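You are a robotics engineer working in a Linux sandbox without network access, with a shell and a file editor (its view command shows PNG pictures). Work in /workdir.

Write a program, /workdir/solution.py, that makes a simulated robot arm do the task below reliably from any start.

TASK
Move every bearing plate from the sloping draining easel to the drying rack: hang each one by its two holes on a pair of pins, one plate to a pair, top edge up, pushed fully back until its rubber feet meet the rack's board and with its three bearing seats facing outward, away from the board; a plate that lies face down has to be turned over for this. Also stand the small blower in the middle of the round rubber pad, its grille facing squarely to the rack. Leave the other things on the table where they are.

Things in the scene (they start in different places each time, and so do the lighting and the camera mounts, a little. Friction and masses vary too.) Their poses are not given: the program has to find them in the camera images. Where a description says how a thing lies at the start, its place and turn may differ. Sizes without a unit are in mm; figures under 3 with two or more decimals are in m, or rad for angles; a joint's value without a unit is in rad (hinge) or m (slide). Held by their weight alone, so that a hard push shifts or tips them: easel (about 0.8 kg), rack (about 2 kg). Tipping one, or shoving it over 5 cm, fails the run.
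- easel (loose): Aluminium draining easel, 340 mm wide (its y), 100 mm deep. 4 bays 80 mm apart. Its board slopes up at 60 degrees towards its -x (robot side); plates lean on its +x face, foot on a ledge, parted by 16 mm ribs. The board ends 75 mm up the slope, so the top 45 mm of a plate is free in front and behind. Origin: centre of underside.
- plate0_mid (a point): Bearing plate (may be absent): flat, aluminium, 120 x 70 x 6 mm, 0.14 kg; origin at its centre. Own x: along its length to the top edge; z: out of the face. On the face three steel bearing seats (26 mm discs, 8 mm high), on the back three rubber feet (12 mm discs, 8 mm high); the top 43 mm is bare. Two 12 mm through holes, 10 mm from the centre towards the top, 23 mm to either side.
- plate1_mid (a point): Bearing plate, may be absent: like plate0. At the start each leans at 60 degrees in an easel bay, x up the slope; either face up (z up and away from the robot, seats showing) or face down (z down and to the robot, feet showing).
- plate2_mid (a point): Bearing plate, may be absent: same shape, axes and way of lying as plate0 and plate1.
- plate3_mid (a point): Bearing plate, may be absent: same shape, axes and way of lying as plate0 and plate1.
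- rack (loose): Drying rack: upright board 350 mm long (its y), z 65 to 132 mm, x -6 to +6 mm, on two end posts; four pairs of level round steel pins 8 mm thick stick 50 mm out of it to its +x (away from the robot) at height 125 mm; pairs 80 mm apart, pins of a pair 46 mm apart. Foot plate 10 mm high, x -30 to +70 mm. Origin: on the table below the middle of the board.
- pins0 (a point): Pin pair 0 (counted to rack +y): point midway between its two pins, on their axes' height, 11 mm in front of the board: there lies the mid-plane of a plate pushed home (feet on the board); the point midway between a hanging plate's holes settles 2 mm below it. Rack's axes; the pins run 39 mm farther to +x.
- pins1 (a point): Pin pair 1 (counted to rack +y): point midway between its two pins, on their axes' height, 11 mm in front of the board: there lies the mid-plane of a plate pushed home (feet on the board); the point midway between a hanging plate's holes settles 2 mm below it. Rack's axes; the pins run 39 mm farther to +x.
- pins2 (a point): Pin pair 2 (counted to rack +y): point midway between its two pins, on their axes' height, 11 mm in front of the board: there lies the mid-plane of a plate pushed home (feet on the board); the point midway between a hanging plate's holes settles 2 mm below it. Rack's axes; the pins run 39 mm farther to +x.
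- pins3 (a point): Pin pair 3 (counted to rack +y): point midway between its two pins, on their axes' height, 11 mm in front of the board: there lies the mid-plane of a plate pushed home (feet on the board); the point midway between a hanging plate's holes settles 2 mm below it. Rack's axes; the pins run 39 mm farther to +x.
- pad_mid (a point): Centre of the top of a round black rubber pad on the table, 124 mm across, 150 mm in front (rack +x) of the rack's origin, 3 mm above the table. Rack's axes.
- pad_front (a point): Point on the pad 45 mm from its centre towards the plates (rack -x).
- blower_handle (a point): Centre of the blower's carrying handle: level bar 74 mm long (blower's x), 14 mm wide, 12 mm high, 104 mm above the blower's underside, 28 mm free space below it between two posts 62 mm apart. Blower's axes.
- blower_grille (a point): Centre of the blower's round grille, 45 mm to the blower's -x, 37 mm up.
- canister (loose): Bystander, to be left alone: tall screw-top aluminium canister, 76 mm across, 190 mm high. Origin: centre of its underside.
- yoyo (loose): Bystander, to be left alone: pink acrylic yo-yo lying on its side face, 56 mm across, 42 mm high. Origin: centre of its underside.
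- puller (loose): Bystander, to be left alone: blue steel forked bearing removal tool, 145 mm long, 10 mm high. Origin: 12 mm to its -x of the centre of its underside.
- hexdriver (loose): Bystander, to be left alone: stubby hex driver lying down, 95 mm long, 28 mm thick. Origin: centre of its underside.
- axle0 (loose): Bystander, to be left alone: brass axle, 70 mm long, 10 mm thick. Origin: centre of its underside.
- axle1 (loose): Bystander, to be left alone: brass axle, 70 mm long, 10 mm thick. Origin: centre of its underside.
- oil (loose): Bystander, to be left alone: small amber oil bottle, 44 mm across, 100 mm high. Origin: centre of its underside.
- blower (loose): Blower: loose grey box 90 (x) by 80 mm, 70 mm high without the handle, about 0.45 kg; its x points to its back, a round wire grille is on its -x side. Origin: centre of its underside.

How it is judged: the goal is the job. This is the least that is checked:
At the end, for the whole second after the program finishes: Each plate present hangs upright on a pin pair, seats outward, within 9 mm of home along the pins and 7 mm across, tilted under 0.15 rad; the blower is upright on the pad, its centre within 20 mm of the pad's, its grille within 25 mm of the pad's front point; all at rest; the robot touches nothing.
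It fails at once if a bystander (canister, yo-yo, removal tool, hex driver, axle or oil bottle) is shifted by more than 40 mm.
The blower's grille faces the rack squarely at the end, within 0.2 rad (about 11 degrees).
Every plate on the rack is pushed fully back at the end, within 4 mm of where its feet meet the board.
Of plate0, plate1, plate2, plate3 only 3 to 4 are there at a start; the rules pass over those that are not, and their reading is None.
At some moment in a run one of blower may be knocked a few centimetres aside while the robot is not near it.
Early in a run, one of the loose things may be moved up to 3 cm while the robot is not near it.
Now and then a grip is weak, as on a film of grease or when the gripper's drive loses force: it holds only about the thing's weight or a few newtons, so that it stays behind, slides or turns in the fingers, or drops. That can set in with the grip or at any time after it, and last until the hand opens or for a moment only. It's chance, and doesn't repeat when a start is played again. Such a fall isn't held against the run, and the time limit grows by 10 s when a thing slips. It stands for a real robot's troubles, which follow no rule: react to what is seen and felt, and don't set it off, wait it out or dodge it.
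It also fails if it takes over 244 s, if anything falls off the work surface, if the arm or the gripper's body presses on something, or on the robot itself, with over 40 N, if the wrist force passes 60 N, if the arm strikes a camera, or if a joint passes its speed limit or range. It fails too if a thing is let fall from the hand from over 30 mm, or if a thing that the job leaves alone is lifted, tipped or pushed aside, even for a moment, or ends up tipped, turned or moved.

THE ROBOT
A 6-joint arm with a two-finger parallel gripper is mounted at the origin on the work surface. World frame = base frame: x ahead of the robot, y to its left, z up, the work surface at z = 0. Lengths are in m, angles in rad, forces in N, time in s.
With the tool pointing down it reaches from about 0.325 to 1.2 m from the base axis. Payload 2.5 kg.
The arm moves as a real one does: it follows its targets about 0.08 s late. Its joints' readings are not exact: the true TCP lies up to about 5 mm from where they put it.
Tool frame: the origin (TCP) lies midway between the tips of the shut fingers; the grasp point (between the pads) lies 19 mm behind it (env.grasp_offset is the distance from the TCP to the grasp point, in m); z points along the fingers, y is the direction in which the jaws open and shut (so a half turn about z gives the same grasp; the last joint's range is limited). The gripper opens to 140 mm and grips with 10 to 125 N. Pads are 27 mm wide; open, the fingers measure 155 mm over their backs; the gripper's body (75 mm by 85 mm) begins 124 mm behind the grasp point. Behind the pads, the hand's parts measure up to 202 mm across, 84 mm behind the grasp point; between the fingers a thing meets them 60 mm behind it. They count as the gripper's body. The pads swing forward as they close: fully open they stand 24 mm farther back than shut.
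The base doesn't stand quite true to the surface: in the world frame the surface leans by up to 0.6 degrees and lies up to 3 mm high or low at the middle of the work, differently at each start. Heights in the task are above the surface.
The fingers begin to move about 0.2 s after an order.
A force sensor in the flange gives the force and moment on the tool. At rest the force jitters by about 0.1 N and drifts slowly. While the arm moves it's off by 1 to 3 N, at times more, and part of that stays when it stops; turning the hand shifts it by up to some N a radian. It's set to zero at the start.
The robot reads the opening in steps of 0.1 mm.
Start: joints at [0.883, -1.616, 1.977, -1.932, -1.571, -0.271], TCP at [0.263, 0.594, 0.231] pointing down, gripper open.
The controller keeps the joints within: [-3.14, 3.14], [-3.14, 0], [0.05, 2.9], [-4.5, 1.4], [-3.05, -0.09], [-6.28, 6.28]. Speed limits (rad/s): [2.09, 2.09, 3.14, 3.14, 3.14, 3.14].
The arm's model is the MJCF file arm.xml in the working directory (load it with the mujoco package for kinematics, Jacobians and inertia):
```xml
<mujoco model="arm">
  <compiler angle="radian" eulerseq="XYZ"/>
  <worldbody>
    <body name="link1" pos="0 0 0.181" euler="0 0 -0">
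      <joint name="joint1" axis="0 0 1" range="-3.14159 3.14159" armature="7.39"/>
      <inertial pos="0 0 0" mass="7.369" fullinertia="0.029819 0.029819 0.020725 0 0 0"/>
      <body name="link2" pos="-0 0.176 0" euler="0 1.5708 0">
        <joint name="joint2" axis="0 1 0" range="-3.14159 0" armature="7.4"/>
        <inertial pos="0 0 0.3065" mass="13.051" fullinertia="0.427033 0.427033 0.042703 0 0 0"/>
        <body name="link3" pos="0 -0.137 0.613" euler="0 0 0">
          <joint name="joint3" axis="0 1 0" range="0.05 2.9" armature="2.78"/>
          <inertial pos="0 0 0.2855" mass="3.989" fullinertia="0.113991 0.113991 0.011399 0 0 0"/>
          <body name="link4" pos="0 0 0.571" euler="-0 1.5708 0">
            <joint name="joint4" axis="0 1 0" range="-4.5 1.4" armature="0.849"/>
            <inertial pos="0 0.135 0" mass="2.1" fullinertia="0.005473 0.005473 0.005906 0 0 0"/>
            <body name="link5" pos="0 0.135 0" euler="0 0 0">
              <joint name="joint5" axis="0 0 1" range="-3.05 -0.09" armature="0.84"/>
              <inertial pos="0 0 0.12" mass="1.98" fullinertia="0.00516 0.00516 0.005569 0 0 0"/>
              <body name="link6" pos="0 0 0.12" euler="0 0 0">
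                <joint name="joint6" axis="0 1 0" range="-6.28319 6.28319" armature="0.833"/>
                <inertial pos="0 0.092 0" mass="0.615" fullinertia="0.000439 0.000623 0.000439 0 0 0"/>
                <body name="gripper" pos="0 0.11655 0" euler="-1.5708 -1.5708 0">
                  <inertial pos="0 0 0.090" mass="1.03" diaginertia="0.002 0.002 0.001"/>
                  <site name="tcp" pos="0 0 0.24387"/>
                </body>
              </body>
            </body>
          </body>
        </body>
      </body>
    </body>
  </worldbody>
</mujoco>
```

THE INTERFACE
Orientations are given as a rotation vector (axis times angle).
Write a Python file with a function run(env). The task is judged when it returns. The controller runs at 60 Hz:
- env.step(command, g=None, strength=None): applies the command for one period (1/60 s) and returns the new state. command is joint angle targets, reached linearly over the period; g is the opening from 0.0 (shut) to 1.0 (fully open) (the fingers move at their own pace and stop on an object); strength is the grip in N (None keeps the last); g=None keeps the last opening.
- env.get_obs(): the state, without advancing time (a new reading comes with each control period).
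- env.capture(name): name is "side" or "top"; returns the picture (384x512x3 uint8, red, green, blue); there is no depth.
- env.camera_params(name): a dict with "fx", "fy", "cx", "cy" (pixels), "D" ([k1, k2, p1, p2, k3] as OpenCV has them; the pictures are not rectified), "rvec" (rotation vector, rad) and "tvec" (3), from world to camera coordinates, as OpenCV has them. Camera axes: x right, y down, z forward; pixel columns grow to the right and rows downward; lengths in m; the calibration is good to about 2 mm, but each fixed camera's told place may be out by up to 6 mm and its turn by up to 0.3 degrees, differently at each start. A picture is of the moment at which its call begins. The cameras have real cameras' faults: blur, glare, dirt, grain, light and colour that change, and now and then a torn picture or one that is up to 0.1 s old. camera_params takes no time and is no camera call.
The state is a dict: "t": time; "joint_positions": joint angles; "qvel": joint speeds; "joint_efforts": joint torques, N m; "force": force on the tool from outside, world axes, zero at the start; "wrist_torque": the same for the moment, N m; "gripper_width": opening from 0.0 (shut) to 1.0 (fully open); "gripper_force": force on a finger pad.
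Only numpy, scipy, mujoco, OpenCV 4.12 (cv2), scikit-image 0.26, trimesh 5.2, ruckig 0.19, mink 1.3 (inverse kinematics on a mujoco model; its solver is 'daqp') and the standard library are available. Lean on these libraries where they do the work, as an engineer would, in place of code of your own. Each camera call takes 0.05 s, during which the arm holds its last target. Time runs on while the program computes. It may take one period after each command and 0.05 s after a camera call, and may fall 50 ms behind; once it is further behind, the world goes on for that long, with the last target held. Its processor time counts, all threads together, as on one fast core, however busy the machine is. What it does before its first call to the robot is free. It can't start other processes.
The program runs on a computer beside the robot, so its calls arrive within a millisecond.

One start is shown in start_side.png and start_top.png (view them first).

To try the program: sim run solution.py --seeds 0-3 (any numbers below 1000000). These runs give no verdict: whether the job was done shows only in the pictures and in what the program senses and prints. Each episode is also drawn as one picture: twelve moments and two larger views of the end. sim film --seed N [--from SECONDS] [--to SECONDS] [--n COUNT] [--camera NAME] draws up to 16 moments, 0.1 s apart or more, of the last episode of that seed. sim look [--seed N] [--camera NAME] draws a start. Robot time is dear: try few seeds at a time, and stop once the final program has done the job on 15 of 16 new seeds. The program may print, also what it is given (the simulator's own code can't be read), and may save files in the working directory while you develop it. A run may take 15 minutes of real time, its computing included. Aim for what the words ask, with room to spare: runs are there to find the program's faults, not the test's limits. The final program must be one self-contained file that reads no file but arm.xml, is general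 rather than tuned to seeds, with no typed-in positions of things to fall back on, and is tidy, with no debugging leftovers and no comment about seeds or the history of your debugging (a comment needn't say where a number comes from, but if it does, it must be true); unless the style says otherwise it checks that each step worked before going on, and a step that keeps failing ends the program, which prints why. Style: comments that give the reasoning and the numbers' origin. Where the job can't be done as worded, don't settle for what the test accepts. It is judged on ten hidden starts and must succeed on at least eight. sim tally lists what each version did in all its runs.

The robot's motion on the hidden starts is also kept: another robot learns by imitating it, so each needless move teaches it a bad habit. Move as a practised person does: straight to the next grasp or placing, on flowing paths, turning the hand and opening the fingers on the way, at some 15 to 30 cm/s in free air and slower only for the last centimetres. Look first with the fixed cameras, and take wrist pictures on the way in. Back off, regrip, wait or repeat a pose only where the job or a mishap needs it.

View /workdir/start_side.png

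View /workdir/start_top.png

```bash
cd /workdir; ls -la; sim --help; nproc; python -c "import mujoco;print(mujoco.__version__)"
```

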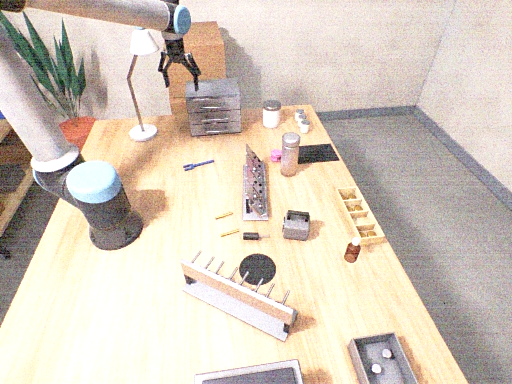

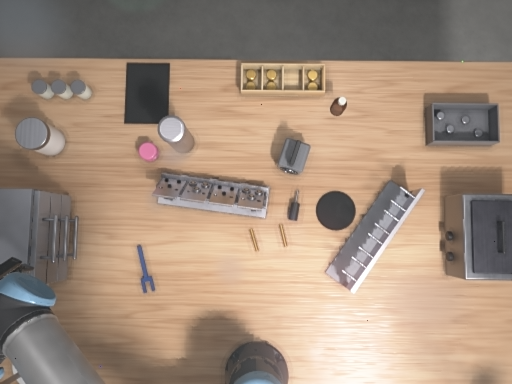

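```text
total 592
drwxr-xr-x  3 agent agent   4096 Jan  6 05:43 .
drwxr-xr-x 23 root  root    4096 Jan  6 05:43 ..
-rw-r--r--  1 agent agent   1916 Jan  1  1970 arm.xml
drwxr-xr-x  2 agent agent   4096 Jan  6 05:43 pics
-rw-r--r--  1 agent agent 375118 Jan  1  1970 start_side.png
-rw-r--r--  1 agent agent 209151 Jan  1  1970 start_top.png
usage: sim [-h] {run,look,film,tally} ...

positional arguments:
  {run,look,film,tally}

options:
  -h, --help            show this help message and exit
4
3.10.0
```

```bash
cd /workdir; sim run --help; sim look --help; sim film --help; sim tally; ls pics; cat arm.xml | head -5
python -c "
import cv2
for n in ['side','top']:
    im=cv2.imread(f'start_{n}.png'); 
    c=im[110:350,140:400] if n=='side' else im[80:310,120:440]
    cv2.imwrite(f'/tmp/{n}.png',cv2.resize(c,None,fx=4,fy=4,interpolation=cv2.INTER_CUBIC))
"
```

View /tmp/side.png

View /tmp/top.png

```text
usage: sim run [-h] [--seeds SEEDS] [--film] program

positional arguments:
  program

options:
  -h, --help     show this help message and exit
  --seeds SEEDS
  --film
usage: sim look [-h] [--seed SEED] [--camera CAMERA]

options:
  -h, --help       show this help message and exit
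  --seed SEED
  --camera CAMERA
usage: sim film [-h] [--seed SEED] [--from START] [--to STOP] [--n N]
                [--camera CAMERA]

options:
  -h, --help       show this help message and exit
  --seed SEED
  --from START
  --to STOP
  --n N
  --camera CAMERA
no runs yet
<mujoco model="arm">
  <compiler angle="radian" eulerseq="XYZ"/>
  <worldbody>
    <body name="link1" pos="0 0 0.181" euler="0 0 -0">
      <joint name="joint1" axis="0 0 1" range="-3.14159 3.14159" armature="7.39"/>
```

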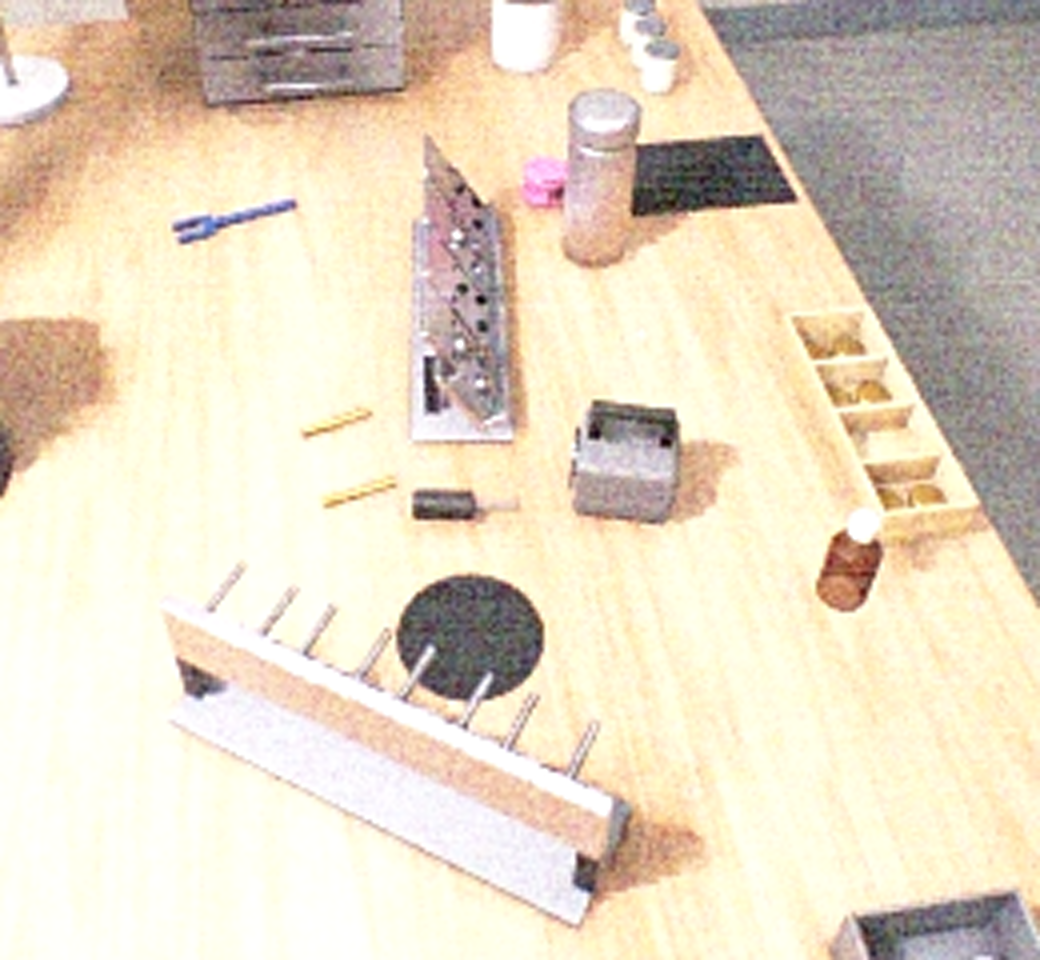

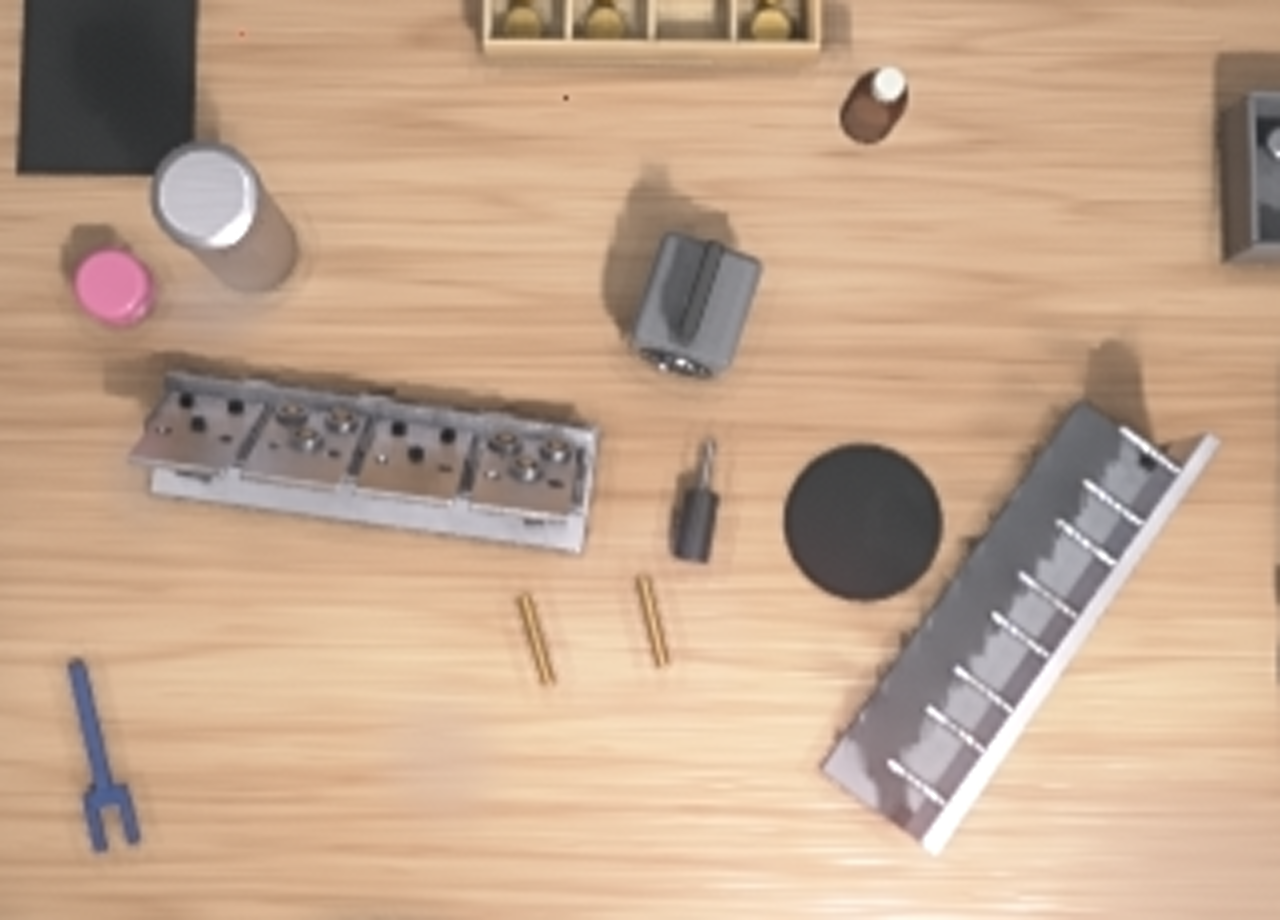

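```bash
cd /workdir; time sim look --seed 1; sim look --seed 1 --camera top; ls -la pics; python -c "
import cv2,glob
for f in glob.glob('pics/*'): print(f,cv2.imread(f).shape)"
```

```text
picture: /workdir/pics/look_1.png
picture: /workdir/pics/look_2.png
total 452
drwxr-xr-x 2 agent agent   4096 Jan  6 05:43 .
drwxr-xr-x 3 agent agent   4096 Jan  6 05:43 ..
-rw-r--r-- 1 agent agent 252081 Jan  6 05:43 look_1.png
-rw-r--r-- 1 agent agent 200630 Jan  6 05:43 look_2.png
pics/look_1.png (384, 512, 3)
pics/look_2.png (384, 512, 3)

real	0m5.116s
user	0m0.056s
sys	0m0.005s
```

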